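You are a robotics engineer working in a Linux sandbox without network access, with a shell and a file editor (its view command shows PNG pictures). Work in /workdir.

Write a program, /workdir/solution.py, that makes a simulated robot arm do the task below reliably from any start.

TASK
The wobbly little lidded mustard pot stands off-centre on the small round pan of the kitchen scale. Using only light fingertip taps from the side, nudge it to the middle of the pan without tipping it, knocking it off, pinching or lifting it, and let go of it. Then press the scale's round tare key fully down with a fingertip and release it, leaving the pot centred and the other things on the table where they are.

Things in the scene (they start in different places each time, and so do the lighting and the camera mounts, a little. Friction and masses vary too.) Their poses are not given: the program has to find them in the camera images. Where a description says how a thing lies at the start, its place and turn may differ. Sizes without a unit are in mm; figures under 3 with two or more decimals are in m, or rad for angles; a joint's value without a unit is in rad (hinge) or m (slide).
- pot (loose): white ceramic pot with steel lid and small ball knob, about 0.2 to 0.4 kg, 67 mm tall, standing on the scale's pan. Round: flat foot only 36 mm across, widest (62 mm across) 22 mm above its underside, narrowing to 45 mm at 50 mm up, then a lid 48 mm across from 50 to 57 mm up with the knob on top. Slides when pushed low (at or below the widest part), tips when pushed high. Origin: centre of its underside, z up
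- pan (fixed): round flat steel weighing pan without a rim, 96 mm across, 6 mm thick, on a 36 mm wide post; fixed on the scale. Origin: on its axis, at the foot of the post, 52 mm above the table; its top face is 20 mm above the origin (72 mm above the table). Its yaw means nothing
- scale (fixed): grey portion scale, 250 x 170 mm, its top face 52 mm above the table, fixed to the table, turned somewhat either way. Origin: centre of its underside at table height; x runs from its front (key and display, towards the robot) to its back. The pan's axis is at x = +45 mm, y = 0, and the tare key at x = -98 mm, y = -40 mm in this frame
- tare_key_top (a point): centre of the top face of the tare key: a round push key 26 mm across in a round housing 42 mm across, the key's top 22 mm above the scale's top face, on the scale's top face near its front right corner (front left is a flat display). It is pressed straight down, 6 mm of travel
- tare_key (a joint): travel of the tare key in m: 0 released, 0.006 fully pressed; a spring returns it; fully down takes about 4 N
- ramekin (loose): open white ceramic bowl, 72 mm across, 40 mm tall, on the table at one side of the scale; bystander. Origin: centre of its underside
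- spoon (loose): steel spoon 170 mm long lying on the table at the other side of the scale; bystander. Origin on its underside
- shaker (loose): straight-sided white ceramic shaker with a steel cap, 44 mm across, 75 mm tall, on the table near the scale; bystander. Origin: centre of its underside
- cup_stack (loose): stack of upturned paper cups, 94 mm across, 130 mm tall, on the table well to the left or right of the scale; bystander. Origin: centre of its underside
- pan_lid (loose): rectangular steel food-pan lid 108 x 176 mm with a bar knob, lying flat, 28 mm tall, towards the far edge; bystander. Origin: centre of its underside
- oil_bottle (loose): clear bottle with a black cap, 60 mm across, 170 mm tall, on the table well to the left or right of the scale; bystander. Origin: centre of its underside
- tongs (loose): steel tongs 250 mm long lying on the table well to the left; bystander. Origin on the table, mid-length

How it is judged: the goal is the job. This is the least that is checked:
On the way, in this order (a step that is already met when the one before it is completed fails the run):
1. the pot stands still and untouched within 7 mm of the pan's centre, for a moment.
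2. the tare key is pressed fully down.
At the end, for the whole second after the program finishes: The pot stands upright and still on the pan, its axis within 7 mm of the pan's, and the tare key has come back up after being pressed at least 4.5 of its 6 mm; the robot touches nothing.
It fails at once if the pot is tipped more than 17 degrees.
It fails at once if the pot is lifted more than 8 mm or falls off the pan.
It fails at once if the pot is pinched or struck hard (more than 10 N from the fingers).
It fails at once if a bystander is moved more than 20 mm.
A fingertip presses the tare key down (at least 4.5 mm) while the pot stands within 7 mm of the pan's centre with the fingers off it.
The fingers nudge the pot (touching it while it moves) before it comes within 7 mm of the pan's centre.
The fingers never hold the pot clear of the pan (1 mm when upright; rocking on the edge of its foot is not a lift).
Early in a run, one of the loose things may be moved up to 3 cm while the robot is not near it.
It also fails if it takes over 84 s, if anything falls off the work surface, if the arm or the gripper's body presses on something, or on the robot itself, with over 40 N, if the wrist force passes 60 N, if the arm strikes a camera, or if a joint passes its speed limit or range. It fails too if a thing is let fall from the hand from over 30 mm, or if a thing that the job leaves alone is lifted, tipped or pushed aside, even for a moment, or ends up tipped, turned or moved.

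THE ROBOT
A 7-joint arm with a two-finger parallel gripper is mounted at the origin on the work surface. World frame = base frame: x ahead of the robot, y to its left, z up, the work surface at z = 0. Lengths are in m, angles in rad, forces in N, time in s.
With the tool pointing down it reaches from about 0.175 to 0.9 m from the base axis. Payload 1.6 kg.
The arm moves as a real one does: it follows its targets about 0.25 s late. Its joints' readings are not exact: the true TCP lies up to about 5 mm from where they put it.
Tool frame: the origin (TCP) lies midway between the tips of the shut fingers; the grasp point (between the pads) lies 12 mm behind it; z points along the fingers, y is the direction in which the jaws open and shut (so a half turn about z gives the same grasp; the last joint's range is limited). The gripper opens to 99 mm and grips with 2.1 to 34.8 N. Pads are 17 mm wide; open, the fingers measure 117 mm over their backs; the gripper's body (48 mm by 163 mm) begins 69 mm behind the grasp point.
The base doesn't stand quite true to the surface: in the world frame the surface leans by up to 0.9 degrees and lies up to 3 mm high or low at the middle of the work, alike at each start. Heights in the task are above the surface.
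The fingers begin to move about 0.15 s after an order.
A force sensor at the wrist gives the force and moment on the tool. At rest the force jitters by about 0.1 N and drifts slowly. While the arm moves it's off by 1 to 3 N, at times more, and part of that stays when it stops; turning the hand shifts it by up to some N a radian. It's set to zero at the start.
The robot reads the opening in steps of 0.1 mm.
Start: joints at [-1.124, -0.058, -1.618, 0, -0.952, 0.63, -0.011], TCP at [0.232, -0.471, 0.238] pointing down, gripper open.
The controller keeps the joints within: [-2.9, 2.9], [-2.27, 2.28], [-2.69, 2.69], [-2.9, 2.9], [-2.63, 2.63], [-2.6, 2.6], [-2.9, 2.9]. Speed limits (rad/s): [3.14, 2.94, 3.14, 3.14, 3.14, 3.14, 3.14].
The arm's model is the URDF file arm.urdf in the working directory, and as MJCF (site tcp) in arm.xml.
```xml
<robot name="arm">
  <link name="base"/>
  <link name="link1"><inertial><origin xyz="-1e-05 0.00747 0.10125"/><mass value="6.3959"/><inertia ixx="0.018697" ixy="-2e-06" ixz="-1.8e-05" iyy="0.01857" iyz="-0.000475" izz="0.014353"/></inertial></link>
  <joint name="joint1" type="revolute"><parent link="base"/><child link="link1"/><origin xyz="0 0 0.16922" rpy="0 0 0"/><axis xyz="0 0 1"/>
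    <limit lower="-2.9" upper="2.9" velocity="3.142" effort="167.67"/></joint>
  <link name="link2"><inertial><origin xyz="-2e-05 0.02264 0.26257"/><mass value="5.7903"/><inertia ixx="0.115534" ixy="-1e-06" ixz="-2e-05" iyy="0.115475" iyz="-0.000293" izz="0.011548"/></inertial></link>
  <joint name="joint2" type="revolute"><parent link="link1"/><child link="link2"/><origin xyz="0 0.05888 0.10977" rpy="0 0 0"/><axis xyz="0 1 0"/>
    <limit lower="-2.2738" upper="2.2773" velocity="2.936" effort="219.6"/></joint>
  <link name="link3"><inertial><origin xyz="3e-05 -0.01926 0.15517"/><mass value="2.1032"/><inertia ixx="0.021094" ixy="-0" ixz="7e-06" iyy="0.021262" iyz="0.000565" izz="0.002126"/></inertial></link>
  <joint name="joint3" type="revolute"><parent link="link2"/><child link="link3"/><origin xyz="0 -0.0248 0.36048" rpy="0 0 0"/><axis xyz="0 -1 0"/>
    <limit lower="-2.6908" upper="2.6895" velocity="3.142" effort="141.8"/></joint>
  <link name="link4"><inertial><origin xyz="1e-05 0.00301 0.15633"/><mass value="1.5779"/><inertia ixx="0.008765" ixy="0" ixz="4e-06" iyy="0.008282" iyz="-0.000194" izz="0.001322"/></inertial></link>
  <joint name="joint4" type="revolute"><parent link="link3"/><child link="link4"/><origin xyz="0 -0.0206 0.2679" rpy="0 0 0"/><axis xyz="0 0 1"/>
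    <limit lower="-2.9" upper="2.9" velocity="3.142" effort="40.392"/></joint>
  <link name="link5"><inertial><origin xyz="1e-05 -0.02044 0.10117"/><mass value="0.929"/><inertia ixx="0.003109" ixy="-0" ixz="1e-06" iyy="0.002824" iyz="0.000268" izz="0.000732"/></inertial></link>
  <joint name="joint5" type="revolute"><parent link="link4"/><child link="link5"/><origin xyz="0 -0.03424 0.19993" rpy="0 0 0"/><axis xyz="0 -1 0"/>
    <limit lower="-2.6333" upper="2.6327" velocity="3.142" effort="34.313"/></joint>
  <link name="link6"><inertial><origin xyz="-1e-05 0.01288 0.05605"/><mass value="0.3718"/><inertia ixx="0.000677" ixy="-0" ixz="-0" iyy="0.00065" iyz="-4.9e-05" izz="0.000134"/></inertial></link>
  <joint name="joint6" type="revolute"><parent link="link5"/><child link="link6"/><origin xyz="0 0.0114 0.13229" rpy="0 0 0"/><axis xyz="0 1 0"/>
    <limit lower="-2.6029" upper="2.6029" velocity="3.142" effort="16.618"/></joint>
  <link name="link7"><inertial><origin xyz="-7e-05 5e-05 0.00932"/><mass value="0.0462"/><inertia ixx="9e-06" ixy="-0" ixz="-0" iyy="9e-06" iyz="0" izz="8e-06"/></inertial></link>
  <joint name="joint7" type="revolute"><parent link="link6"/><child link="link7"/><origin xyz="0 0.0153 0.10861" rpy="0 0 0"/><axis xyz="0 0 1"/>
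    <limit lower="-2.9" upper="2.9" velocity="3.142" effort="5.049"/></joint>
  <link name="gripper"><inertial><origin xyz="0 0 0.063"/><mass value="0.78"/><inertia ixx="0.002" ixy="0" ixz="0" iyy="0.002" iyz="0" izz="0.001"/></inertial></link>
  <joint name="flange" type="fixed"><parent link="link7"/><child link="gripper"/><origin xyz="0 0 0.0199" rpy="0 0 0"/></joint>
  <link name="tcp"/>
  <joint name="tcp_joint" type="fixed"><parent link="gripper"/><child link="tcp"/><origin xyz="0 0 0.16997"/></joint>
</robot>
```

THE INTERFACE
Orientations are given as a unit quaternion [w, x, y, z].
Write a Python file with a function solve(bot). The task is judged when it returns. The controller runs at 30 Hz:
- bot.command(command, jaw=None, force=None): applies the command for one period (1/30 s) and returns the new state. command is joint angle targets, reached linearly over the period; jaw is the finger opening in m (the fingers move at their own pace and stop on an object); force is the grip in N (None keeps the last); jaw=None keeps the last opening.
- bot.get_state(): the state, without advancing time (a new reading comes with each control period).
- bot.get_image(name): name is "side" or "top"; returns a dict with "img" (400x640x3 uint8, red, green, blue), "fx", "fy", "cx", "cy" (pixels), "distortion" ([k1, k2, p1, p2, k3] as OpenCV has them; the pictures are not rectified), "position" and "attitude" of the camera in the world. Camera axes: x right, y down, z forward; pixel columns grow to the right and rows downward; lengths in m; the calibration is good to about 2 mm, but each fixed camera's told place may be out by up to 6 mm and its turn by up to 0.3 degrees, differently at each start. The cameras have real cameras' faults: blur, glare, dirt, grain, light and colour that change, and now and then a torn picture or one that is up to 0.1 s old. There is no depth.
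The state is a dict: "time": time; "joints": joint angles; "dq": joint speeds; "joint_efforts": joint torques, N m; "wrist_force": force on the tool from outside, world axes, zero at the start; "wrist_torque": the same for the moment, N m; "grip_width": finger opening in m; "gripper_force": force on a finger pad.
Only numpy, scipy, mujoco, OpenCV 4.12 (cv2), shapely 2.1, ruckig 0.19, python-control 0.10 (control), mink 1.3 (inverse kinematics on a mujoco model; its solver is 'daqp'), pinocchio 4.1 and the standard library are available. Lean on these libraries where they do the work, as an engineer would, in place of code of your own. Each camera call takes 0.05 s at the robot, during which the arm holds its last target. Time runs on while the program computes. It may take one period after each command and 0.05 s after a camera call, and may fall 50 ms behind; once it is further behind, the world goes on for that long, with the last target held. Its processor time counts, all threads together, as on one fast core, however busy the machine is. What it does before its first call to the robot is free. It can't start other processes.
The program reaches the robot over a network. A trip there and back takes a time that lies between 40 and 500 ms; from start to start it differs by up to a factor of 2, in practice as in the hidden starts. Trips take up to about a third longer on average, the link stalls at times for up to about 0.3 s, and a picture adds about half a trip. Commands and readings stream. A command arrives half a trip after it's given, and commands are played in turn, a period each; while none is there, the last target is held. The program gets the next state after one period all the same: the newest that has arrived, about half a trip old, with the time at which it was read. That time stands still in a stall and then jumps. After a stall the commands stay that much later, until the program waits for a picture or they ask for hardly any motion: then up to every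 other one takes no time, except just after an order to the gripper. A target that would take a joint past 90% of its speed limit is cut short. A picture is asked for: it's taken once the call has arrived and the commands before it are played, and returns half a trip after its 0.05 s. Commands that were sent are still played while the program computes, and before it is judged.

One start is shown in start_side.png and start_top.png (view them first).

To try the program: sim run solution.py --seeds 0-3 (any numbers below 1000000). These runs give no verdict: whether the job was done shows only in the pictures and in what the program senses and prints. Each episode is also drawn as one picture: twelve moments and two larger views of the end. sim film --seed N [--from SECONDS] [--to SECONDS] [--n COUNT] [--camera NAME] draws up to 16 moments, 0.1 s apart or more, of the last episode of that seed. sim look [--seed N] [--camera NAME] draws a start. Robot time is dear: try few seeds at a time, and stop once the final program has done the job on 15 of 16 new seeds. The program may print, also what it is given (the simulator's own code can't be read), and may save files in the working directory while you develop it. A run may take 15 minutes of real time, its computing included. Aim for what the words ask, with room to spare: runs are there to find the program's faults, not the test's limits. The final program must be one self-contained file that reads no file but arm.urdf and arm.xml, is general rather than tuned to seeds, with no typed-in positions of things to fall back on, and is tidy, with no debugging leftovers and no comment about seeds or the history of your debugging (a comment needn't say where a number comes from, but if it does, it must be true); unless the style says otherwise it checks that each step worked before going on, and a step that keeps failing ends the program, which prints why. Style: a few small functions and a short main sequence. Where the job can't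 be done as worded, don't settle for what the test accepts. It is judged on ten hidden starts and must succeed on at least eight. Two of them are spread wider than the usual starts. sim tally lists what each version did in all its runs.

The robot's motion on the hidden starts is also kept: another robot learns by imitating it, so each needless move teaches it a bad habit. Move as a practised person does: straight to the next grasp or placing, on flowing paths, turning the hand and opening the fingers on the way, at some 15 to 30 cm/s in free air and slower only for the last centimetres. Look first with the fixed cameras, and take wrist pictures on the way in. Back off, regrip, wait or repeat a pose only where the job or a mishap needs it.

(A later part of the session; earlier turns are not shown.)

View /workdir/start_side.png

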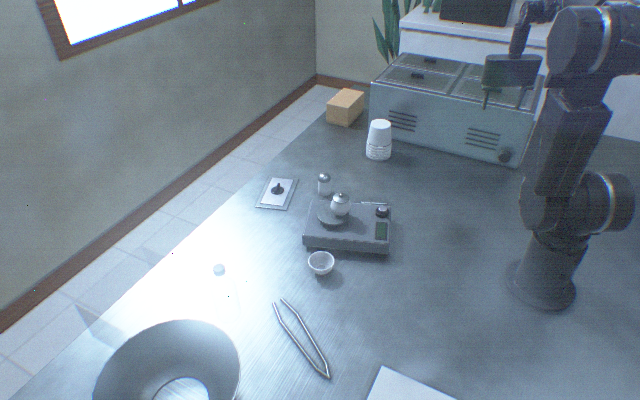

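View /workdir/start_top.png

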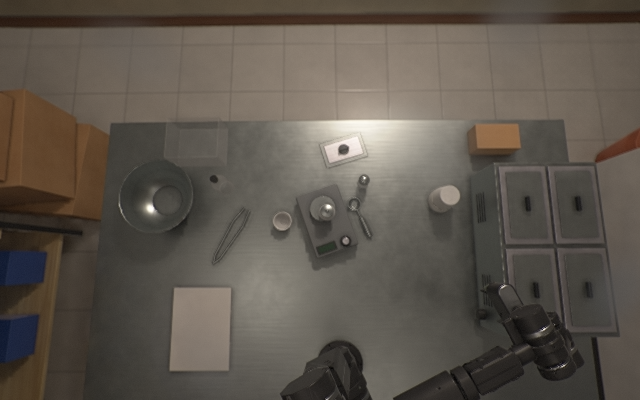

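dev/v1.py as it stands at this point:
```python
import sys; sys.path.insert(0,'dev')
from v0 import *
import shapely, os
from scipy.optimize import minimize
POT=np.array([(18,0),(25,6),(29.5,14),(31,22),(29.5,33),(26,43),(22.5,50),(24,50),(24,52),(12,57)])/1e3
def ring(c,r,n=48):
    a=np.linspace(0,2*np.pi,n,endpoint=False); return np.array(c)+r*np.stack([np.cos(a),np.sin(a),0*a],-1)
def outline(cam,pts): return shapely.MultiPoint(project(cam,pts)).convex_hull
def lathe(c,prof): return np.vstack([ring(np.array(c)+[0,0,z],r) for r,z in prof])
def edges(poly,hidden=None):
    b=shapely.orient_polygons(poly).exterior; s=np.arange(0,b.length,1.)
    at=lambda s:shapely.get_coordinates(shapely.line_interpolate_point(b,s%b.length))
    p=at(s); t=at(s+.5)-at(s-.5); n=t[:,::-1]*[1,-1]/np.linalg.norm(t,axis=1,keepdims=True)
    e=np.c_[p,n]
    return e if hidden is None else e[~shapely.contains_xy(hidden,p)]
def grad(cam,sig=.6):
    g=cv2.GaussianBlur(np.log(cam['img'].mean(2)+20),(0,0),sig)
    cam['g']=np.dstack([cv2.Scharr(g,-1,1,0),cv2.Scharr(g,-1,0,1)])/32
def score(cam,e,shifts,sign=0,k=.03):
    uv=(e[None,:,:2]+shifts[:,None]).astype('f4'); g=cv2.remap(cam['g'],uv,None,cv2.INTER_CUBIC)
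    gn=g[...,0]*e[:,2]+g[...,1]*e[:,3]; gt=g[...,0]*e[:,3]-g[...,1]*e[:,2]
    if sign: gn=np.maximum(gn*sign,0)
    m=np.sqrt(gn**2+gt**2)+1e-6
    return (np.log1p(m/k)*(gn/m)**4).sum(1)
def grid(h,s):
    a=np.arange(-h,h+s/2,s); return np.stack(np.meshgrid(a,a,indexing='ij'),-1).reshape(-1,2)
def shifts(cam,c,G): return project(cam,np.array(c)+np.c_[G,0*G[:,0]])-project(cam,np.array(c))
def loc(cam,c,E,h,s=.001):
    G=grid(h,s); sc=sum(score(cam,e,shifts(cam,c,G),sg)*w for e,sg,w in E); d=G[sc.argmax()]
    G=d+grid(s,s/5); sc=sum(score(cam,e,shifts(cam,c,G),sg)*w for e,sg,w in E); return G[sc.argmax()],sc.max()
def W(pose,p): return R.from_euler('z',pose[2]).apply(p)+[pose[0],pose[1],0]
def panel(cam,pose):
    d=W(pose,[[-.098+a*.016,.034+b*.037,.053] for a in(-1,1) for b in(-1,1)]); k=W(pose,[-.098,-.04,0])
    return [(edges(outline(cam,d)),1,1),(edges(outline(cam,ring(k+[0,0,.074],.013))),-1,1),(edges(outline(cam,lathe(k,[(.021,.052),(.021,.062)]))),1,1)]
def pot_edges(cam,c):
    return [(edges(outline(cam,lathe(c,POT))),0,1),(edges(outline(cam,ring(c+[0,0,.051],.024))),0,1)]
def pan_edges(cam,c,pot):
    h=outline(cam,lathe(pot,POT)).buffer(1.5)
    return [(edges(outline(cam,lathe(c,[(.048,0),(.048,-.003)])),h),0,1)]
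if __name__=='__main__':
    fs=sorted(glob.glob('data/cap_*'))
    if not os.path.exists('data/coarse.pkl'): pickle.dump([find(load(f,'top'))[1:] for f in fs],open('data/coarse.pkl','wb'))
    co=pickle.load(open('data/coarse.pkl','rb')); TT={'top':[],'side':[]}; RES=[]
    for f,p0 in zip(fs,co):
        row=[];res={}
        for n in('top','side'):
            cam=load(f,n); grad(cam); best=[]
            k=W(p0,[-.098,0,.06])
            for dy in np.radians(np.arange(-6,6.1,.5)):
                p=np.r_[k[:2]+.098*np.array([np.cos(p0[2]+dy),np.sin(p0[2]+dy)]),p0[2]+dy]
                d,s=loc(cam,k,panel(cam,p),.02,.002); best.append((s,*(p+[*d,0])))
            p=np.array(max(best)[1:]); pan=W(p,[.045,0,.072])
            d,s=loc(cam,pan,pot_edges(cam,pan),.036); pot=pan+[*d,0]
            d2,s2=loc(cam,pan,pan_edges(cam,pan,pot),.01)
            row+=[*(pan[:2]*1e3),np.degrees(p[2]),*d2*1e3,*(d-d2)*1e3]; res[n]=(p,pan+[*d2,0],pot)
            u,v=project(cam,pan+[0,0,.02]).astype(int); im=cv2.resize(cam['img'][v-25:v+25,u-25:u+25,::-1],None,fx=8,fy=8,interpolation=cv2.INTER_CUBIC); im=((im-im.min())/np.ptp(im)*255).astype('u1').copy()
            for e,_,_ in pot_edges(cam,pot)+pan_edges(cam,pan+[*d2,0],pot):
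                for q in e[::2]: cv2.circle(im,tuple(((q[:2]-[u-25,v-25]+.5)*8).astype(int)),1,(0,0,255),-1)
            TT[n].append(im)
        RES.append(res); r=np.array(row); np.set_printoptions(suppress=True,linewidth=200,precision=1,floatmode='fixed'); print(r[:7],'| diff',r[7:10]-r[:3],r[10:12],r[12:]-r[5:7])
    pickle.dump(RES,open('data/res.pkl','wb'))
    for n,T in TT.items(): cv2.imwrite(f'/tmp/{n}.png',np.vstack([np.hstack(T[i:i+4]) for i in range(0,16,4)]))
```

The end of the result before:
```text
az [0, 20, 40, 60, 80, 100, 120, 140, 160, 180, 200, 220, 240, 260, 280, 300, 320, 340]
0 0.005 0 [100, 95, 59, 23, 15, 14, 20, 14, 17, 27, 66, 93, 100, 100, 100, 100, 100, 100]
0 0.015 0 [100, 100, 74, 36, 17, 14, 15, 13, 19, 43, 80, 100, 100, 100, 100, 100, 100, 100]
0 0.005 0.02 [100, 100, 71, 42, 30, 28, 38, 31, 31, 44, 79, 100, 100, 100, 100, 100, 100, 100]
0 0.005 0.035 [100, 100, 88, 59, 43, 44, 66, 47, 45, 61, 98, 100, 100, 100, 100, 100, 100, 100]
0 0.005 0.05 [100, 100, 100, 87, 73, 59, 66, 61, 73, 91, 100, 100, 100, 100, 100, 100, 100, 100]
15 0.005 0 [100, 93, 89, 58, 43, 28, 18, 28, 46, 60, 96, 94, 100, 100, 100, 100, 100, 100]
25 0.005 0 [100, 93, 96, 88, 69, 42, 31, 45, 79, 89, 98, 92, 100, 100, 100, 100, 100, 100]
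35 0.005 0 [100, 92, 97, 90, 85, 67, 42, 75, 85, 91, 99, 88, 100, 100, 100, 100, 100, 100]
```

```bash
cd /workdir; cat > dev/v2.py <<'E'
import sys; sys.path.insert(0,'dev')
from v1 import *
np.set_printoptions(suppress=True,linewidth=200,precision=2)
fs=sorted(glob.glob('data/cap_*')); RES=pickle.load(open('data/res.pkl','rb'))
for f in fs:
  for n in('top','side'):
    o=[x for x in pickle.load(open(f,'rb')) if x['name']==n]; g=[cv2.GaussianBlur(x['img'].mean(2).astype('f4'),(0,0),1) for x in o]
    print(n,[np.round(cv2.phaseCorrelate(g[0][120:280,250:410].copy(),x[120:280,250:410].copy())[0],2) for x in g[1:]],[round(float(x.mean()),1) for x in g],[round(float(np.abs(x/x.mean()-g[0]/g[0].mean()).mean(1).max()),3) for x in g[1:]],np.ptp([x['position'] for x in o],axis=0).max())
out=[]
for n in('top','side'):
    A=[];B=[];C=[]
    for f,r in zip(fs,RES):
        c=load(f,n); p=r[n][0]; nz=lambda a:(a-a.mean())/a.std()
        u,v=np.meshgrid(np.arange(-.06,-.135,-.0002),np.arange(.09,-.09,-.0002),indexing='ij'); P=W(p,np.stack([u,v,0*u],-1).reshape(-1,3)).reshape(*u.shape,3)
        A.append(nz(rect(c,c['img'],P[...,0],P[...,1],.053)))
        for L,q in((B,r[n][2]+[0,0,.03]),(C,W(p,[-.098,-.04,.064]))):
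            w=q-c['position']; w/=np.linalg.norm(w); a=np.cross(w,[0,0,1]); a/=np.linalg.norm(a); b=np.cross(w,a)
            s,t=np.meshgrid(*[np.arange(-.045,.045,.0002)]*2); P=q+s[...,None]*a+t[...,None]*b
            L.append(nz(cv2.remap(c['img'],project(c,P).astype('f4'),None,cv2.INTER_CUBIC)))
    nm=lambda L:cv2.normalize(np.mean(L,0),None,0,255,cv2.NORM_MINMAX)[...,::-1]
    out.append(np.vstack([nm(A)[:,:900],np.hstack([nm(B)[:450,:450],nm(C)[:450,:450]])]))
cv2.imwrite('/tmp/a.png',np.hstack(out).astype('u1'))
E
python dev/v2.py
```

View /tmp/a.png

```text
top [array([0.01, 0.01]), array([0.01, 0.  ]), array([-0., -0.])] [105.3, 105.3, 105.3, 105.3] [0.003, 0.003, 0.003] 0.0
side [array([-0.,  0.]), array([-0.,  0.]), array([-0., -0.])] [142.5, 142.5, 143.9, 142.5] [0.001, 0.003, 0.001] 0.0
top [array([ 0.01, -0.01]), array([-0., -0.]), array([-0.01, -0.01])] [93.6, 93.7, 93.7, 93.6] [0.011, 0.011, 0.008] 0.0
side [array([0.02, 0.  ]), array([ 0., -0.]), array([0.01, 0.01])] [110.0, 110.0, 110.0, 110.0] [0.007, 0.006, 0.008] 0.0
top [array([-0.03, -0.02]), array([-0.01, -0.06]), array([ 0.01, -0.02])] [88.7, 88.7, 88.8, 88.9] [0.027, 0.04, 0.037] 0.0
side [array([-0.,  0.]), array([0., 0.]), array([0., 0.])] [142.9, 143.7, 143.7, 143.3] [0.002, 0.003, 0.002] 0.0
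top [array([-0.,  0.]), array([0.01, 0.  ]), array([0.01, 0.  ])] [126.6, 126.6, 126.6, 126.6] [0.002, 0.002, 0.003] 0.0
side [array([-0.02, -0.01]), array([-0.01, -0.01]), array([-0., -0.])] [147.5, 149.3, 149.2, 148.4] [0.052, 0.034, 0.032] 0.0
top [array([-0.,  0.]), array([0., 0.])] [123.2, 123.2, 123.2] [0.002, 0.002] 0.0
side [array([-0.  ,  0.01]), array([-0.  ,  0.03])] [196.6, 196.7, 196.7] [0.009, 0.009] 0.0
top [array([0.02, 0.01]), array([ 0.  , -0.01])] [106.2, 106.6, 106.8] [0.019, 0.037] 0.0
side [array([-0.01,  0.02]), array([ 0., -0.])] [113.5, 114.0, 113.8] [0.042, 0.035] 0.0
top [array([ 0.01, -0.01]), array([ 0., -0.])] [96.0, 96.0, 96.1] [0.007, 0.012] 0.0
side [array([-0.01, -0.01]), array([-0.  ,  0.01])] [150.3, 148.1, 148.9] [0.02, 0.043] 0.0
top [array([ 0.04, -0.01]), array([ 0.04, -0.02])] [109.6, 109.4, 111.2] [0.034, 0.095] 0.0
side [array([ 0.  , -0.01]), array([0.01, 0.01])] [89.9, 90.8, 91.6] [0.025, 0.099] 0.0
top [array([-0.03,  0.01]), array([ 0.04, -0.03])] [146.3, 146.2, 146.3] [0.026, 0.032] 0.0
side [array([-0., -0.]), array([-0., -0.])] [134.3, 134.4, 134.6] [0.022, 0.024] 0.0
top [array([-0.01,  0.01]), array([-0.01,  0.  ])] [89.5, 88.8, 88.0] [0.155, 0.104] 0.0
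side [array([ 0.01, -0.01]), array([0.  , 0.01])] [102.5, 102.4, 102.4] [0.005, 0.004] 0.0
top [array([-0.01,  0.01]), array([0.01, 0.  ])] [115.2, 115.0, 115.1] [0.007, 0.006] 0.0
side [array([-0.  ,  0.02]), array([ 0.01, -0.01])] [117.6, 117.8, 117.5] [0.029, 0.143] 0.0
top [array([-0.02,  0.  ]), array([-0.02, -0.  ])] [174.6, 172.2, 169.9] [0.059, 0.116] 0.0
side [array([-0.01, -0.02]), array([-0.  , -0.03])] [126.3, 124.8, 123.1] [0.321, 0.358] 0.0
top [array([ 0.02, -0.01]), array([0.02, 0.01])] [110.1, 110.2, 110.2] [0.005, 0.005] 0.0
side [array([-0.  , -0.01]), array([-0.01,  0.01])] [105.4, 106.1, 106.0] [0.197, 0.118] 0.0
top [array([-0.01,  0.01]), array([-0.03,  0.01])] [86.5, 86.4, 86.4] [0.022, 0.028] 0.0
side [array([ 0., -0.]), array([-0.,  0.])] [100.1, 99.7, 101.1] [0.005, 0.006] 0.0
top [array([-0.03, -0.03]), array([-0.01,  0.  ])] [107.1, 107.1, 106.8] [0.061, 0.112] 0.0
side [array([-0., -0.]), array([-0., -0.])] [124.9, 124.5, 125.7] [0.021, 0.024] 0.0
top [array([-0.01,  0.  ]), array([ 0.01, -0.01])] [94.6, 94.6, 94.6] [0.005, 0.005] 0.0
side [array([0.01, 0.01]), array([ 0., -0.])] [113.0, 113.2, 113.1] [0.038, 0.012] 0.0
```

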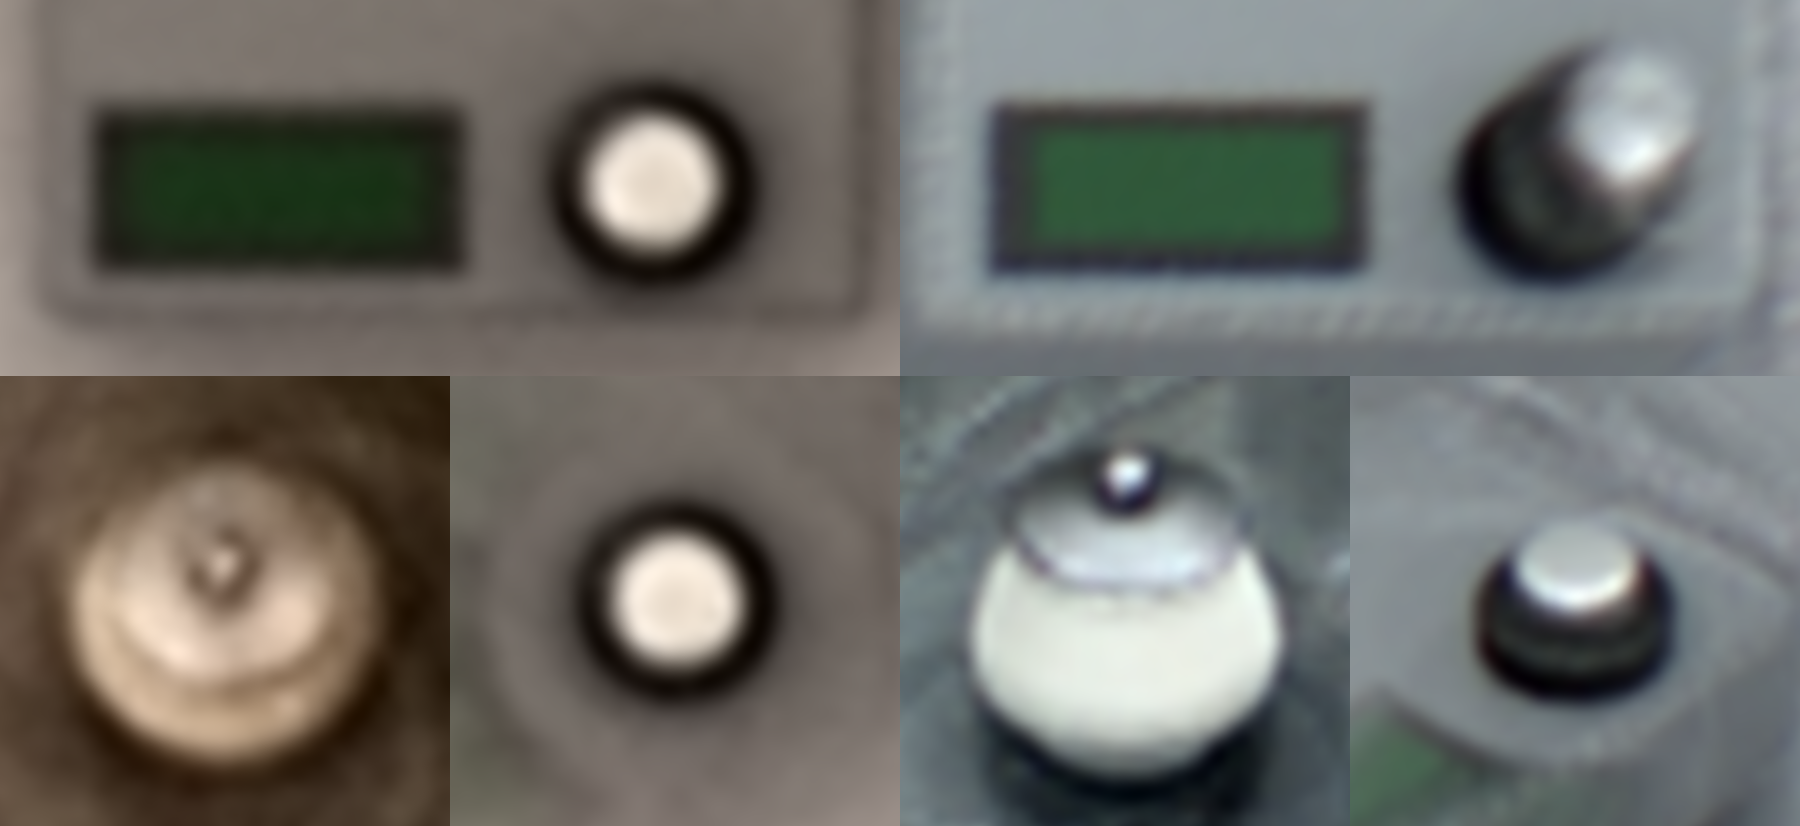

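```bash
cd /workdir; cat > solution.py <<'E'
"""Tap the mustard pot to the middle of the scale's pan, then press the tare key.

The cameras tell where the pot stands on the pan far better than where the pan is
for the arm. So the first tap goes only half way, and how far the pot really moved
corrects the reach of the next. The flat side of the fingertips does the tapping:
it sends the pot straight ahead even if it meets it off-centre.
"""
import cv2
import mink
import mujoco
import numpy as np
import shapely
from scipy.optimize import minimize
from scipy.spatial.transform import Rotation

# Shapes, in m. Points are in the scale's frame; profiles are (radius, height).
PAN = np.array([0.045, 0.0, 0.072])
KEY = np.array([-0.098, -0.040, 0.074])
DISPLAY = np.array([[-0.098 + a * 0.0165, 0.034 + b * 0.0375, 0.053] for a in (-1, 1) for b in (-1, 1)])
PAN_RIM = [(0.048, -0.001)]
KEY_TOP = [(0.013, 0.0)]
KEY_HOUSING = [(0.021, -0.022), (0.021, -0.012)]
POT_BODY = [(0.018, 0.0), (0.025, 0.006), (0.0295, 0.014), (0.031, 0.022), (0.029, 0.033), (0.024, 0.051)]
POT_LID = [(0.024, 0.051)]
POT_KNOB = [(0.003, 0.058), (0.005, 0.062), (0.003, 0.066)]

TOUCH = 0.031 + 0.0085      # pot axis to TCP when the fingers' side meets the pot
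TAP_Z = PAN[2] + 0.010      # fingertips between the pan and the pot's widest part
CLEAR_Z = 0.160             # above the pot's knob
TRAVEL_Z = 0.230            # above the tallest bystander
JAW = 0.006                 # a slit between the fingers widens the tapping face
STANDOFF, EASE_OFF = 0.018, 0.007
CENTRED = 0.004
FAST, DOWN, SLOW = 0.28, 0.16, 0.03
TURN_SPEED = 1.4
RATE = 30


class StepFailed(Exception):
    pass


# ---------------------------------------------------------------- seeing

class View:
    """One picture, with its calibration and its contrast gradients."""

    def __init__(self, bot, name):
        self.shot = bot.get_image(name)
        self.eye = np.asarray(self.shot["position"])
        self.axes = Rotation.from_quat(self.shot["attitude"], scalar_first=True).as_matrix()
        self.grey = self.shot["img"].astype(np.float32).mean(axis=2)
        sharp = cv2.GaussianBlur(self.grey, (0, 0), 0.6)
        level = 32 * (cv2.blur(self.grey, (21, 21)) + 20)
        self.gradient = cv2.merge([cv2.Scharr(sharp, -1, 1, 0) / level, cv2.Scharr(sharp, -1, 0, 1) / level])

    def project(self, points):
        s = self.shot
        matrix = np.array([[s["fx"], 0, s["cx"]], [0, s["fy"], s["cy"]], [0, 0, 1]])
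        local = (np.reshape(points, (-1, 3)) - self.eye) @ self.axes
        return cv2.projectPoints(local, np.zeros(3), np.zeros(3), matrix, np.asarray(s["distortion"]))[0][:, 0]

    def outline(self, points):
        """Pixels along the outline of a convex shape, and their outward normals."""
        hull = shapely.orient_polygons(shapely.multipoints(self.project(points)).convex_hull).exterior
        steps = np.linspace(0, 1, round(hull.length), endpoint=False)
        pixels = shapely.get_coordinates(shapely.line_interpolate_point(hull, steps, normalized=True))
        normals = (np.roll(pixels, -1, 0) - np.roll(pixels, 1, 0))[:, ::-1] * [1, -1]
        return pixels, normals / np.linalg.norm(normals, axis=1, keepdims=True)

    def edge_score(self, shapes, shifts):
        """How well the shapes' outlines lie on edges, for each of some level shifts.

        A shape is (points, sign): sign is 1 if darker than around it, -1 if lighter, else 0.
        """
        total = 0
        for points, sign in shapes:
            pixels, normals = self.outline(points)
            here, *moved = self.project(points.mean(axis=0) + 0.01 * np.eye(3, k=-1))
            places = pixels + (shifts @ (moved - here) / 0.01)[:, None]
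            gradient = cv2.remap(self.gradient, places.astype(np.float32), None, cv2.INTER_CUBIC)
            size = np.hypot(gradient[..., 0], gradient[..., 1]) + 1e-6
            cosine = np.einsum("spi,pi->sp", gradient, normals) / size
            cosine = np.maximum(sign * cosine, 0) if sign else cosine
            total = total + (np.log1p(size / 0.03) * np.square(cosine * cosine)).sum(axis=1)
        return total

    def fit(self, shapes, reach):
        """The score and the level shift, within reach, that lay the shapes best on the picture."""
        best = np.zeros(2)
        for span, step in ((reach, 0.0015), (0.0015, 0.0003)):
            line = np.arange(-span, span + step / 2, step)
            shifts = np.dstack(np.meshgrid(line, line)).reshape(-1, 2)
            shifts = best + shifts[np.linalg.norm(shifts, axis=1) <= span]
            scores = self.edge_score(shapes, shifts)
            best = shifts[scores.argmax()]
        return scores.max(), best


def lathe(origin, profile):
    angles = np.linspace(0, 2 * np.pi, 32, endpoint=False)
    return origin + np.vstack([np.c_[r * np.cos(angles), r * np.sin(angles), np.full(32, z)] for r, z in profile])


def on_scale(pose, points):
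    """World positions of points of a scale at pose (x, y, yaw)."""
    return Rotation.from_euler("z", pose[2]).apply(points) + [pose[0], pose[1], 0]


def scale_shapes(pose):
    key = on_scale(pose, KEY)
    return [(on_scale(pose, DISPLAY), 1), (lathe(key, KEY_TOP), -1), (lathe(key, KEY_HOUSING), 1),
            (lathe(on_scale(pose, PAN), PAN_RIM), 0)]


def spot_panel(top):
    """Match quality and rough scale pose, from the key and display in a plan view of the table."""
    cell, half = 0.004, 125
    middle = np.array([0.5, 0.0])
    line = np.linspace(-half * cell, half * cell, 26)
    x, y = np.meshgrid(middle[0] + line, middle[1] + line)
    knots = top.project(np.dstack([x, y, np.full_like(x, 0.06)])).reshape(26, 26, 2).astype(np.float32)
    spread = np.dstack(np.meshgrid(*[np.linspace(0, 25, 2 * half + 1, dtype=np.float32)] * 2))
    plan = cv2.remap(top.grey, cv2.remap(knots, spread, None, cv2.INTER_LINEAR), None, cv2.INTER_LINEAR)

    x, y = np.meshgrid(KEY[0] + np.arange(-6, 7) * cell, np.arange(-18, 20) * cell)
    from_key = np.hypot(x - KEY[0], y - KEY[1])
    on_display = shapely.contains_xy(shapely.multipoints(DISPLAY).envelope, x, y)
    template = np.select([from_key < 0.013, from_key < 0.021, on_display], [1, -1, -0.6]).astype(np.float32)
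    template = cv2.GaussianBlur(template, (0, 0), 0.7)
    found = []
    for degrees in range(-60, 61, 5):
        turned = cv2.warpAffine(plan, cv2.getRotationMatrix2D((half, half), degrees, 1), plan.shape)
        _, quality, _, corner = cv2.minMaxLoc(cv2.matchTemplate(turned, template, cv2.TM_CCOEFF_NORMED))
        origin = (np.array(corner) - half) * cell - [x[0, 0], y[0, 0]]
        yaw = np.radians(degrees)
        found.append((quality, *on_scale([*middle, yaw], [*origin, 0])[:2], yaw))
    quality, *pose = max(found)
    return quality, np.array(pose)


def find_scale(bot):
    """The scale's pose in the world, and the side view with the pose that it alone gives."""
    for _ in range(4):
        top, side = View(bot, "top"), View(bot, "side")
        quality, rough = spot_panel(top)
        poses = [rough + [0, 0, turn] for turn in np.radians(np.arange(-6, 6.1, 0.5))]
        _, shift, pose = max(((*top.fit(scale_shapes(p), 0.012), p) for p in poses), key=lambda fit: fit[0])
        by_top = pose + [*shift, 0]
        score, shift = side.fit(scale_shapes(by_top), 0.033)
        by_side = by_top + [*shift, 0]
        print("scale", round(quality, 2), round(score), by_top.round(4), shift.round(4))
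        if quality > 0.6 and score > 60:
            return on_both_rays((top, by_top), (side, by_side)), side, by_side
    raise StepFailed("the scale's key and display can't be found in the pictures")


def on_both_rays(*sightings):
    """The pose that puts the pan nearest to each camera's line of sight and to its known height."""
    rows, values = [[0, 0, 1]], [PAN[2]]
    for view, pose in sightings:
        pan = on_scale(pose, PAN)
        across = null_space([pan - view.eye]).T
        rows.extend(across)
        values.extend(across @ pan)
    centre = np.linalg.lstsq(rows, values)[0]
    return pose + [*(centre - pan)[:2], 0]


def find_pot(bot, seen_pan, view=None):
    """The pot's offset from the pan's axis in the side view, and the pan's place in that view."""
    shapes = [(lathe(seen_pan, profile), 0) for profile in (POT_BODY, POT_LID, POT_KNOB)]
    for _ in range(4):
        score, offset = (view or View(bot, "side")).fit(shapes, 0.039)
        print("pot", round(score), (offset * 1e3).round(1))
        if score > 25:
            return offset
        view = None
    raise StepFailed("the pot can't be found on the pan")


# ---------------------------------------------------------------- moving

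class Arm:
    """Moves the TCP, pointing down, through poses (x, y, z, yaw)."""

    def __init__(self, bot):
        model = mujoco.MjModel.from_xml_path("arm.xml")
        self.bot = bot
        self.target, self.sensed = mink.Configuration(model), mink.Configuration(model)
        self.reach = mink.FrameTask("tcp", "site", position_cost=1.0, orientation_cost=0.3)
        self.posture = mink.PostureTask(model, cost=1e-3)
        self.state = bot.get_state()
        self.target.update(self.state["joints"])
        self.posture.set_target_from_configuration(self.target)
        self.pose = self.sensed_pose()

    def sensed_pose(self):
        self.sensed.update(self.state["joints"])
        frame = self.sensed.get_transform_frame_to_world("tcp", "site").as_matrix()
        return np.r_[frame[:3, 3], np.arctan2(-frame[1, 0], -frame[0, 0])]

    def step(self, pose):
        attitude = mink.SO3.from_rpy_radians(0, np.pi, pose[3])
        self.reach.set_target(mink.SE3.from_rotation_and_translation(attitude, pose[:3]))
        for _ in range(2):
            self.target.integrate_inplace(mink.solve_ik(self.target, [self.reach, self.posture], 1, "daqp"), 1)
        self.pose = pose
        self.state = self.bot.command(self.target.q, JAW)

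    def move(self, *legs, blend=0.4):
        """Flow along legs (pose, speed), with the corners, start and stop blended over blend seconds."""
        path = [self.pose]
        for goal, speed in legs:
            change = goal - path[-1]
            seconds = max(np.linalg.norm(change[:3]) / speed, abs(change[3]) / TURN_SPEED)
            path.extend(np.linspace(path[-1], goal, int(seconds * RATE) + 2)[1:])
        window = np.hanning(round(blend * RATE) + 2)[1:-1]
        padded = np.pad(path, ((len(window) - 2, len(window) - 1), (0, 0)), mode="edge")
        for pose in np.transpose([np.convolve(column, window / window.sum(), "valid") for column in padded.T]):
            self.step(pose)

    def hold(self, seconds):
        for _ in range(round(seconds * RATE)):
            self.step(self.pose)


def behind(pot, heading, gap, z, yaw):
    """The hand's pose with the fingers a gap short of the pot."""
    return np.r_[pot - (TOUCH + gap) * heading, z, yaw]


def face(heading, near):
    """The yaw, of the two that turn the fingers' side to a heading, nearer to a given one."""
    return near + (np.arctan2(heading[1], heading[0]) - near + np.pi / 2) % np.pi - np.pi / 2


def unit(vector):
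    return vector / np.linalg.norm(vector)


# ---------------------------------------------------------------- the job

def approach(arm, pan, offset):
    """Cross above the bystanders and come down to just above the place for the first tap."""
    heading = -unit(offset)
    goal = behind(pan + offset, heading, STANDOFF, CLEAR_Z, face(heading, np.arctan2(pan[1], pan[0])))
    over = goal + (arm.pose - goal) * 0.08 / np.linalg.norm((arm.pose - goal)[:2])
    over[2] = TRAVEL_Z
    arm.move((over, FAST), (goal, FAST), blend=0.6)


def centre_pot(arm, pan, look, to_camera):
    """Tap the pot until it is seen centred. Returns the pan's place as the taps have corrected it."""
    offset, gauged = look(), np.zeros(2)
    for _ in range(8):
        heading, distance = -unit(offset), np.linalg.norm(offset)
        bearing = np.arctan2(pan[1], pan[0])
        yaw = face(heading, np.clip(arm.pose[3], bearing - 1.2, bearing + 1.2))
        pot = pan + offset
        known = abs(heading @ gauged) > 0.85
        stroke = distance if known else distance / 2
        gap = EASE_OFF if known else STANDOFF
        start = behind(pot, heading, gap, TAP_Z, yaw)
        legs = [(behind(pot, heading, -stroke, TAP_Z, yaw), SLOW)]
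        beside = np.linalg.norm((start - arm.pose)[:2]) < 0.02 and abs(yaw - arm.pose[3]) < 0.5
        if not beside:
            legs = [(np.r_[arm.pose[:2], CLEAR_Z, arm.pose[3]], DOWN), (np.r_[start[:2], CLEAR_Z, yaw], DOWN),
                    (start, DOWN)] + legs
        else:
            legs = [(start, DOWN if arm.pose[2] > TAP_Z + 0.01 else SLOW)] + legs
        arm.move(*legs)
        arm.hold(0.15)

        away = behind(pot, heading, EASE_OFF - stroke, TAP_Z, yaw)
        legs = [(away, SLOW)]
        if known or heading @ to_camera < -0.1:
            legs.append((np.r_[away[:2], CLEAR_Z if known else TAP_Z + 0.055, yaw], DOWN))
        arm.move(*legs, blend=0.3)
        arm.hold(0.15)
        before, offset = offset, look()
        moved = (offset - before) @ heading
        print(f"tap of {stroke * 1e3:.1f} mm moved the pot {moved * 1e3:.1f} mm", np.degrees(np.arctan2(*heading[::-1])).round())
        pan = pan + (stroke - max(moved, 0)) * heading
        if moved > 0.0025:
            gauged = heading
        if np.linalg.norm(offset) < CENTRED:
            return pan
    raise StepFailed("the pot is still off-centre after eight taps")


def press_key(arm, key):
    """Press the key until it is felt to bottom out, then release it."""
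    yaw = arm.pose[3]
    above = np.r_[key, KEY[2] + 0.005, yaw]
    arm.move((np.r_[arm.pose[:2], CLEAR_Z, yaw], DOWN), (np.r_[key, CLEAR_Z - 0.01, yaw], FAST), (above, DOWN))
    arm.hold(0.3)
    rest = arm.state["wrist_force"][2]
    for _ in range(8 * RATE):
        force, z = arm.state["wrist_force"][2] - rest, arm.sensed_pose()[2]
        if force > 6.5:
            break
        lead = np.interp(force, [0.8, 3.5], [0.0055, 0.0008])
        arm.step(np.r_[key, np.clip(z - lead, arm.pose[2] - SLOW / RATE, arm.pose[2]), yaw])
    print("key bottom", round(z * 1e3, 1), round(force, 1))
    arm.move((np.r_[key, KEY[2] + 0.05, yaw], DOWN))


def solve(bot):
    arm = Arm(bot)
    try:
        scale, side, scale_in_side = find_scale(bot)
        pan, seen_pan = on_scale(scale, PAN)[:2], on_scale(scale_in_side, PAN)
        approach(arm, pan, find_pot(bot, seen_pan, side))
        felt_pan = centre_pot(arm, pan, lambda: find_pot(bot, seen_pan), unit(side.eye[:2] - pan))
        press_key(arm, on_scale(scale, KEY)[:2] + felt_pan - pan)
    except StepFailed as why:
        print("Stopped:", why)
E
sed -i 's/^from scipy.optimize import minimize/from scipy.linalg import null_space/' solution.py
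cat > dev/off.py <<'E'
import sys,time,pickle,glob,io,contextlib; sys.path[:0]=['.','dev']
import numpy as np, cv2, solution as S
np.set_printoptions(suppress=True,linewidth=200,precision=1,floatmode='fixed')
class B:
    def __init__(s,o,k): s.o=o;s.k=k
    def get_image(s,n): L=[x for x in s.o if x['name']==n]; return L[s.k%len(L)]
A=[]
for i,f in enumerate(sorted(glob.glob('data/cap_*'))):
    o=pickle.load(open(f,'rb'))
    for k in range(2):
        b=B(o,k); t=time.process_time(); top,side=S.View(b,'top'),S.View(b,'side')
        buf=io.StringIO()
        with contextlib.redirect_stdout(buf): sc,side,ps=S.find_scale(b)
        t=time.process_time()-t
        l=buf.getvalue().split('[')[0]
        sh=lambda p:[(S.lathe(p,x),0) for x in (S.POT_BODY,S.POT_LID,S.POT_KNOB)]
        pan=S.on_scale(ps,S.PAN); t2=time.process_time(); s,d=side.fit(sh(pan),.039); t2=time.process_time()-t2
        _,st=top.fit(S.scale_shapes(ps),.035); pt=S.on_scale(ps+[*st,0],S.PAN)
        s2,d2=top.fit(sh(pt+[*d,0]),.008)
        _,dp=top.fit(S.scale_shapes(ps+[*st,0])[3:],.006)
        print(i,l,np.degrees(sc[2]).round(1),d*1e3,np.hypot(*d*1e3).round(1),round(s),'top-side',d2*1e3,round(s2),dp*1e3,round(t,2),round(t2,2)); A.append(d2*1e3)
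print(np.mean(A,0),np.std(A,0))
E
OMP_NUM_THREADS=1 python dev/off.py
```

```text
Traceback (most recent call last):
  File "/workdir/dev/off.py", line 13, in <module>
    with contextlib.redirect_stdout(buf): sc,side,ps=S.find_scale(b)
                                                     ~~~~~~~~~~~~^^^
  File "/workdir/solution.py", line 155, in find_scale
    raise StepFailed("the scale's key and display can't be found in the pictures")
solution.StepFailed: the scale's key and display can't be found in the pictures
```

```bash
cd /workdir; sed -i 's/quality > 0.6 and score > 60/quality > 0.6 and score > 20/; s/if score > 25:/if score > 10:/' solution.py; OMP_NUM_THREADS=1 python dev/off.py
```

```text
0 scale 1.0 40  -54.5 [31.8 20.1] 37.6 22 top-side [-4.1 -0.8] 27 [-5.4 -3.9] 0.52 0.03
0 scale 0.95 40  -66.0 [-24.6  -1.8] 24.7 23 top-side [1.6 8.2] 14 [-0.3 -3.0] 0.52 0.03
1 scale 0.95 86  -40.0 [-21.0   6.6] 22.0 100 top-side [6.4 6.7] 31 [ 0.9 -0.0] 0.67 0.06
1 scale 0.95 103  -61.0 [ -6.6 -38.7] 39.3 71 top-side [-7.7  4.9] 26 [-5.7  3.9] 0.71 0.06
2 scale 0.95 73  -44.5 [23.7 21.9] 32.3 74 top-side [-8.0 -3.5] 43 [-1.2 -0.0] 0.55 0.05
2 scale 1.0 66  -40.5 [0.9 4.8] 4.9 101 top-side [-3.5  8.5] 37 [ 0.6 -0.6] 0.4 0.03
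3 scale 0.95 67  -66.0 [ 24.6 -20.1] 31.8 88 top-side [ 8.2 -4.4] 33 [0.9 0.6] 0.38 0.03
3 scale 1.0 45  -44.0 [ 21.9 -18.6] 28.7 85 top-side [-8.0 -2.0] 26 [ 0.3 -0.0] 0.48 0.04
4 scale 1.0 84  43.5 [32.7 21.9] 39.4 91 top-side [1.0 8.5] 34 [-2.7  3.3] 0.46 0.04
4 scale 0.95 50  -66.0 [21.9 31.8] 38.6 38 top-side [-0.5  8.5] 20 [-0.0 -2.4] 0.44 0.03
5 scale 0.87 275  -25.0 [-17.1 -16.8] 24.0 124 top-side [-4.4  2.5] 84 [-1.2  0.3] 0.39 0.03
5 scale 1.0 49  -51.0 [-39.0  -3.0] 39.1 52 top-side [ 8.5 -3.5] 23 [-0.9  0.3] 0.39 0.04
6 scale 0.95 80  -66.0 [-3.0  3.3] 4.5 66 top-side [ 1.3 -5.0] 31 [-6.3 -0.9] 0.37 0.04
6 scale 0.95 66  -59.0 [ 0.6 24.3] 24.3 66 top-side [2.2 2.5] 31 [ 0.9 -5.7] 0.38 0.03
7 scale 1.0 71  45.0 [ 16.8 -19.8] 26.0 102 top-side [2.8 1.6] 111 [-0.0 -0.3] 0.39 0.03
7 scale 0.79 272  -7.5 [  6.3 -26.7] 27.4 111 top-side [-3.2  4.9] 107 [-0.3 -0.0] 0.36 0.02
8 scale 0.95 37  -61.0 [11.1  4.8] 12.1 41 top-side [-8.0 -3.5] 34 [ 5.7 -2.7] 0.38 0.03
8 scale 1.0 67  -36.5 [ 2.4 21.0] 21.1 62 top-side [ 1.0 -8.0] 38 [-0.0 -0.0] 0.39 0.04
9 scale 1.0 62  39.0 [20.1 18.6] 27.4 98 top-side [ 2.5 -8.0] 55 [ 2.4 -2.7] 0.39 0.03
9 scale 1.0 32  -45.5 [29.1 11.7] 31.4 33 top-side [0.7 7.9] 19 [-3.9  1.5] 0.38 0.03
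10 scale 1.0 33  -39.0 [ 22.5 -20.4] 30.4 52 top-side [-3.5 -8.0] 37 [-0.6  0.3] 0.39 0.03
10 scale 1.0 37  -35.5 [ 22.8 -21.3] 31.2 51 top-side [-8.0 -2.0] 31 [-0.0  1.5] 0.38 0.04
11 scale 1.0 74  44.5 [-10.5  39.0] 40.4 79 top-side [-0.5  8.5] 21 [-0.9 -2.4] 0.41 0.03
11 scale 1.0 59  -45.0 [-9.6 -5.7] 11.2 74 top-side [6.1 2.2] 13 [0.6 0.6] 0.39 0.03
12 scale 1.0 26  -32.5 [-21.9  32.7] 39.4 6 top-side [-0.5  1.0] 7 [-6.6 -1.2] 0.35 0.02
12 scale 0.95 66  -61.0 [-21.3 -24.0] 32.1 70 top-side [-5.3 -4.7] 28 [0.3 2.1] 0.38 0.03
13 scale 1.0 87  51.5 [-10.2 -15.0] 18.1 101 top-side [8.2 0.4] 70 [-1.5  0.3] 0.38 0.03
13 scale 1.0 97  -49.5 [-12.6  11.1] 16.8 75 top-side [-3.2 -1.4] 50 [-4.5  4.5] 0.38 0.03
14 scale 0.95 92  -46.5 [-17.4  30.0] 34.7 58 top-side [ 3.7 -2.0] 18 [3.3 1.8] 0.39 0.03
14 scale 1.0 63  44.0 [ -9.6 -25.8] 27.5 66 top-side [2.2 1.0] 52 [ 1.2 -0.9] 0.38 0.03
Traceback (most recent call last):
  File "/workdir/dev/off.py", line 13, in <module>
    with contextlib.redirect_stdout(buf): sc,side,ps=S.find_scale(b)
                                                     ~~~~~~~~~~~~^^^
  File "/workdir/solution.py", line 155, in find_scale
    raise StepFailed("the scale's key and display can't be found in the pictures")
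solution.StepFailed: the scale's key and display can't be found in the pictures
```

```bash
cd /workdir; python - <<'E'
s=open('solution.py').read()
s=s.replace("""    found = []
""","""    speckle = np.indices(plan.shape).sum(axis=0).astype(np.float32) % 2 * 4   # blank patches must match nothing
    found = []
""").replace("1), plan.shape)\n","1), plan.shape) + speckle\n")
open('solution.py','w').write(s)
E
OMP_NUM_THREADS=1 python dev/off.py
```

```text
0 scale 0.91 247  -28.0 [ 8.4 17.4] 19.3 123 top-side [-1.1  4.9] 101 [-0.6 -0.0] 0.44 0.02
0 scale 0.91 247  -28.0 [ 8.4 17.4] 19.3 123 top-side [-1.1  4.9] 101 [-0.6 -0.0] 0.41 0.02
1 scale 0.89 248  5.0 [-11.4 -24.9] 27.4 113 top-side [-2.6  8.2] 100 [-0.3 -0.3] 0.49 0.03
1 scale 0.89 249  5.0 [-11.4 -24.9] 27.4 112 top-side [-2.6  8.2] 101 [-0.3 -0.6] 0.45 0.02
2 scale 0.86 264  -23.5 [-19.2  -3.6] 19.5 144 top-side [-1.7  4.6] 126 [0.9 0.3] 0.38 0.02
2 scale 0.86 259  -23.0 [-20.4  -4.8] 21.0 144 top-side [-0.2  5.2] 126 [ 0.6 -0.6] 0.37 0.03
3 scale 0.9 256  26.0 [ 20.7 -10.2] 23.1 146 top-side [-1.4  2.2] 100 [-0.3 -0.9] 0.4 0.03
3 scale 0.9 256  26.0 [ 20.7 -10.2] 23.1 147 top-side [-1.4  2.2] 101 [-0.3 -0.9] 0.38 0.03
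4 scale 0.88 275  -12.5 [-15.6 -11.4] 19.3 143 top-side [-2.3  4.0] 110 [ 0.6 -0.3] 0.37 0.03
4 scale 0.88 276  -12.5 [-15.6 -11.1] 19.1 141 top-side [-2.3  3.7] 110 [ 0.6 -0.3] 0.35 0.02
5 scale 0.87 275  -25.0 [-17.1 -16.8] 24.0 124 top-side [-4.4  2.5] 84 [-1.2  0.3] 0.38 0.03
5 scale 0.87 283  -25.0 [-16.8 -17.1] 24.0 131 top-side [-1.1  1.9] 84 [-1.2  0.3] 0.37 0.03
6 scale 0.85 276  -15.5 [-1.5 19.8] 19.9 127 top-side [-1.4  2.5] 102 [-0.3  0.6] 0.38 0.03
6 scale 0.84 274  -15.5 [-1.5 19.8] 19.9 127 top-side [-1.4  2.5] 102 [-0.3  0.6] 0.38 0.03
7 scale 0.8 271  -7.5 [  6.6 -27.3] 28.1 110 top-side [-4.1  4.9] 109 [-0.0 -0.9] 0.36 0.02
7 scale 0.79 272  -7.5 [  6.3 -26.7] 27.4 111 top-side [-3.2  4.9] 107 [-0.3 -0.0] 0.38 0.03
8 scale 0.87 224  15.5 [-18.9   3.6] 19.2 136 top-side [-0.2  5.2] 94 [ 0.3 -0.0] 0.43 0.03
8 scale 0.86 227  16.0 [-18.6   1.8] 18.7 136 top-side [-1.1  7.3] 95 [ 1.2 -0.0] 0.41 0.03
9 scale 0.91 284  16.5 [ 17.7 -13.5] 22.3 143 top-side [-4.4 -0.2] 93 [ 0.3 -0.9] 0.43 0.03
9 scale 0.91 284  16.5 [ 17.7 -13.5] 22.3 143 top-side [-4.4  0.1] 96 [ 0.3 -0.9] 0.42 0.03
10 scale 0.89 258  -9.5 [18.6  4.2] 19.1 128 top-side [-0.8  3.1] 96 [-0.3 -0.0] 0.37 0.03
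10 scale 0.89 258  -9.5 [18.6  4.2] 19.1 128 top-side [-0.8  3.4] 97 [-0.3  0.3] 0.36 0.03
11 scale 0.91 253  -27.5 [-20.1 -13.8] 24.4 102 top-side [-4.4  1.0] 73 [-0.9 -0.0] 0.36 0.02
11 scale 0.89 254  -27.5 [-20.4 -13.5] 24.5 101 top-side [-3.5  0.7] 74 [-0.9 -0.0] 0.36 0.02
12 scale 0.87 326  -19.0 [-17.7 -15.3] 23.4 114 top-side [-2.6 -0.2] 117 [-1.5 -0.0] 0.37 0.03
12 scale 0.87 325  -19.0 [-17.7 -15.3] 23.4 113 top-side [-2.6 -0.2] 116 [-1.8 -0.0] 0.36 0.03
13 scale 0.83 346  -14.0 [-22.5  -3.9] 22.8 153 top-side [-1.7  3.1] 109 [-0.6 -0.3] 0.36 0.03
13 scale 0.83 346  -14.0 [-22.5  -3.9] 22.8 153 top-side [-2.3  4.0] 106 [-0.9 -0.3] 0.39 0.03
14 scale 0.81 248  -18.5 [19.8  8.4] 21.5 110 top-side [-2.6  5.8] 92 [ 0.3 -0.9] 0.36 0.02
14 scale 0.81 246  -18.5 [19.8  8.1] 21.4 110 top-side [-2.6  5.8] 91 [ 0.3 -0.6] 0.35 0.02
15 scale 0.9 377  -26.5 [  8.7 -21.6] 23.3 168 top-side [-2.0  2.2] 105 [ 0.3 -0.0] 0.36 0.03
15 scale 0.9 374  -26.5 [  8.7 -21.6] 23.3 169 top-side [-1.7  2.2] 106 [ 0.3 -0.0] 0.35 0.02
[-2.2  3.5] [1.2 2.3]
```

```bash
cd /workdir; cat > dev/feat.py <<'E'
import sys,time,pickle,glob,io,contextlib; sys.path[:0]=['.','dev']
import numpy as np, cv2, solution as S
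np.set_printoptions(suppress=True,linewidth=200,precision=1,floatmode='fixed')
class B:
    def __init__(s,o,k): s.o=o;s.k=k
    def get_image(s,n): L=[x for x in s.o if x['name']==n]; return L[s.k%len(L)]
from collections import defaultdict
A=defaultdict(list)
for i,f in enumerate(sorted(glob.glob('data/cap_*'))):
    b=B(pickle.load(open(f,'rb')),0); top=S.View(b,'top')
    with contextlib.redirect_stdout(io.StringIO()): sc,side,ps=S.find_scale(b)
    sh=lambda p:[(S.lathe(p,x),0) for x in (S.POT_BODY,S.POT_LID,S.POT_KNOB)]
    pan=S.on_scale(ps,S.PAN); s,d=side.fit(sh(pan),.039)
    _,st=top.fit(S.scale_shapes(ps),.035); pt=ps+[*st,0]
    u=S.unit(side.eye[:2]-pan[:2]); M=np.array([u,[-u[1],u[0]]])
    for n,v,p in(('top',top,pt),('side',side,ps)):
        for k,x in zip(('disp','keytop','hous','pan'),S.scale_shapes(p)): A[n,k].append(M@v.fit([x],.0075)[1]*1e3)
        for k,x in zip(('body','lid','knob'),sh(S.on_scale(p,S.PAN)+[*d,0])): A[n,k].append(M@v.fit([x],.009)[1]*1e3)
        A[n,'pot'].append(M@v.fit(sh(S.on_scale(p,S.PAN)+[*d,0]),.009)[1]*1e3)
for k,v in A.items(): print(k,np.median(v,0),np.std(v,0),np.array(v)[:16,0])
E
OMP_NUM_THREADS=1 python dev/feat.py
```

```text
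('top', 'disp') [ 0.2 -0.2] [0.5 0.4] [ 0.8  0.4 -0.0  0.9 -0.0  0.1  0.2  0.9  0.4  1.1  0.0  0.1 -0.2 -0.7  1.1 -0.1]
('top', 'keytop') [0.7 0.8] [0.8 0.6] [ 1.2  1.2  1.0  1.1  1.3 -0.9  0.2  0.8  1.5  0.4  0.6 -0.3 -0.7  0.3  1.3 -1.3]
('top', 'hous') [-0.8 -0.5] [0.5 0.6] [-1.2 -1.2 -0.3 -1.3 -0.8 -0.9 -0.4 -0.9 -1.1 -0.3 -0.8 -1.2  0.4 -0.3 -0.7  0.4]
('top', 'pan') [-0.1  0.3] [0.6 0.5] [ 0.2 -0.1 -0.1 -0.6 -0.6  0.9  0.7 -0.8 -0.1 -0.9  0.1  0.4  0.9  0.1 -0.9 -0.2]
('top', 'body') [ 3.6 -0.1] [1.7 1.1] [5.4 7.6 3.6 2.5 4.7 2.7 4.1 7.0 2.5 3.6 4.1 3.2 3.0 2.3 7.1 3.1]
('top', 'lid') [4.6 1.9] [3.6 5.0] [ 9.7  9.1  5.0 -2.5  0.9  4.7  0.2  5.5 10.1  1.4  5.0  3.9 -0.4  4.4  5.3  0.1]
('top', 'knob') [4.9 2.6] [3.7 4.6] [-3.6 -4.0  6.3  5.5  5.1  4.7 -0.3  8.9  6.3  3.2  6.2  5.2  0.4  2.4 -1.6  5.6]
('top', 'pot') [ 4.1 -0.0] [1.8 1.7] [5.1 8.5 5.0 2.4 4.6 4.1 3.1 6.4 4.7 2.3 3.0 2.5 1.4 4.2 6.3 2.7]
('side', 'disp') [ 0.1 -0.1] [0.9 0.4] [-0.7  1.3 -0.4  1.6 -0.3 -1.2  0.5  0.4 -1.3 -0.0 -0.5 -0.8  1.7  0.3  1.0  0.4]
('side', 'keytop') [ 3.3 -0.3] [2.2 0.7] [ 7.7  6.3  5.5  5.0  4.0  0.9  3.1  3.3  5.6  1.3  3.4  2.4 -0.6  2.1  4.2 -0.0]
('side', 'hous') [-2.4  0.2] [0.8 0.6] [-2.6 -5.0 -2.0 -2.3 -3.1 -1.8 -2.1 -2.3 -3.5 -3.3 -2.7 -2.8 -2.0 -2.3 -2.4 -2.2]
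('side', 'pan') [-0.6  0.5] [2.8 2.3] [-8.2 -0.7 -0.9  0.2  1.1  1.6 -7.3 -0.8  2.3 -0.5 -0.2  1.1 -1.1 -0.4 -1.2 -0.8]
('side', 'body') [-0.7 -0.0] [1.0 0.6] [-1.9 -0.5 -1.5 -2.2 -0.9  0.2  0.3 -0.7 -2.0 -0.1 -2.7 -0.4  1.0 -0.7  0.2 -1.4]
('side', 'lid') [ 0.1 -0.3] [3.3 1.0] [ 6.9 -0.7  3.0  0.9 -1.5 -0.1 -0.2 10.0  2.5 -0.0  3.1 -4.3 -0.0  0.5  0.2 -1.1]
('side', 'knob') [-0.0  0.1] [2.7 1.0] [ 1.4  0.1 -0.5  0.5  2.5  0.4 -1.6 -0.8 -0.8 -0.5 -0.4 -0.1  9.6  3.4 -0.9  3.3]
('side', 'pot') [-0.1  0.0] [0.3 0.2] [ 0.4 -0.7  0.4 -0.3 -0.3 -0.0 -0.2 -0.4 -0.0  0.1 -0.0 -0.3 -0.4  0.3 -0.1 -0.1]
```

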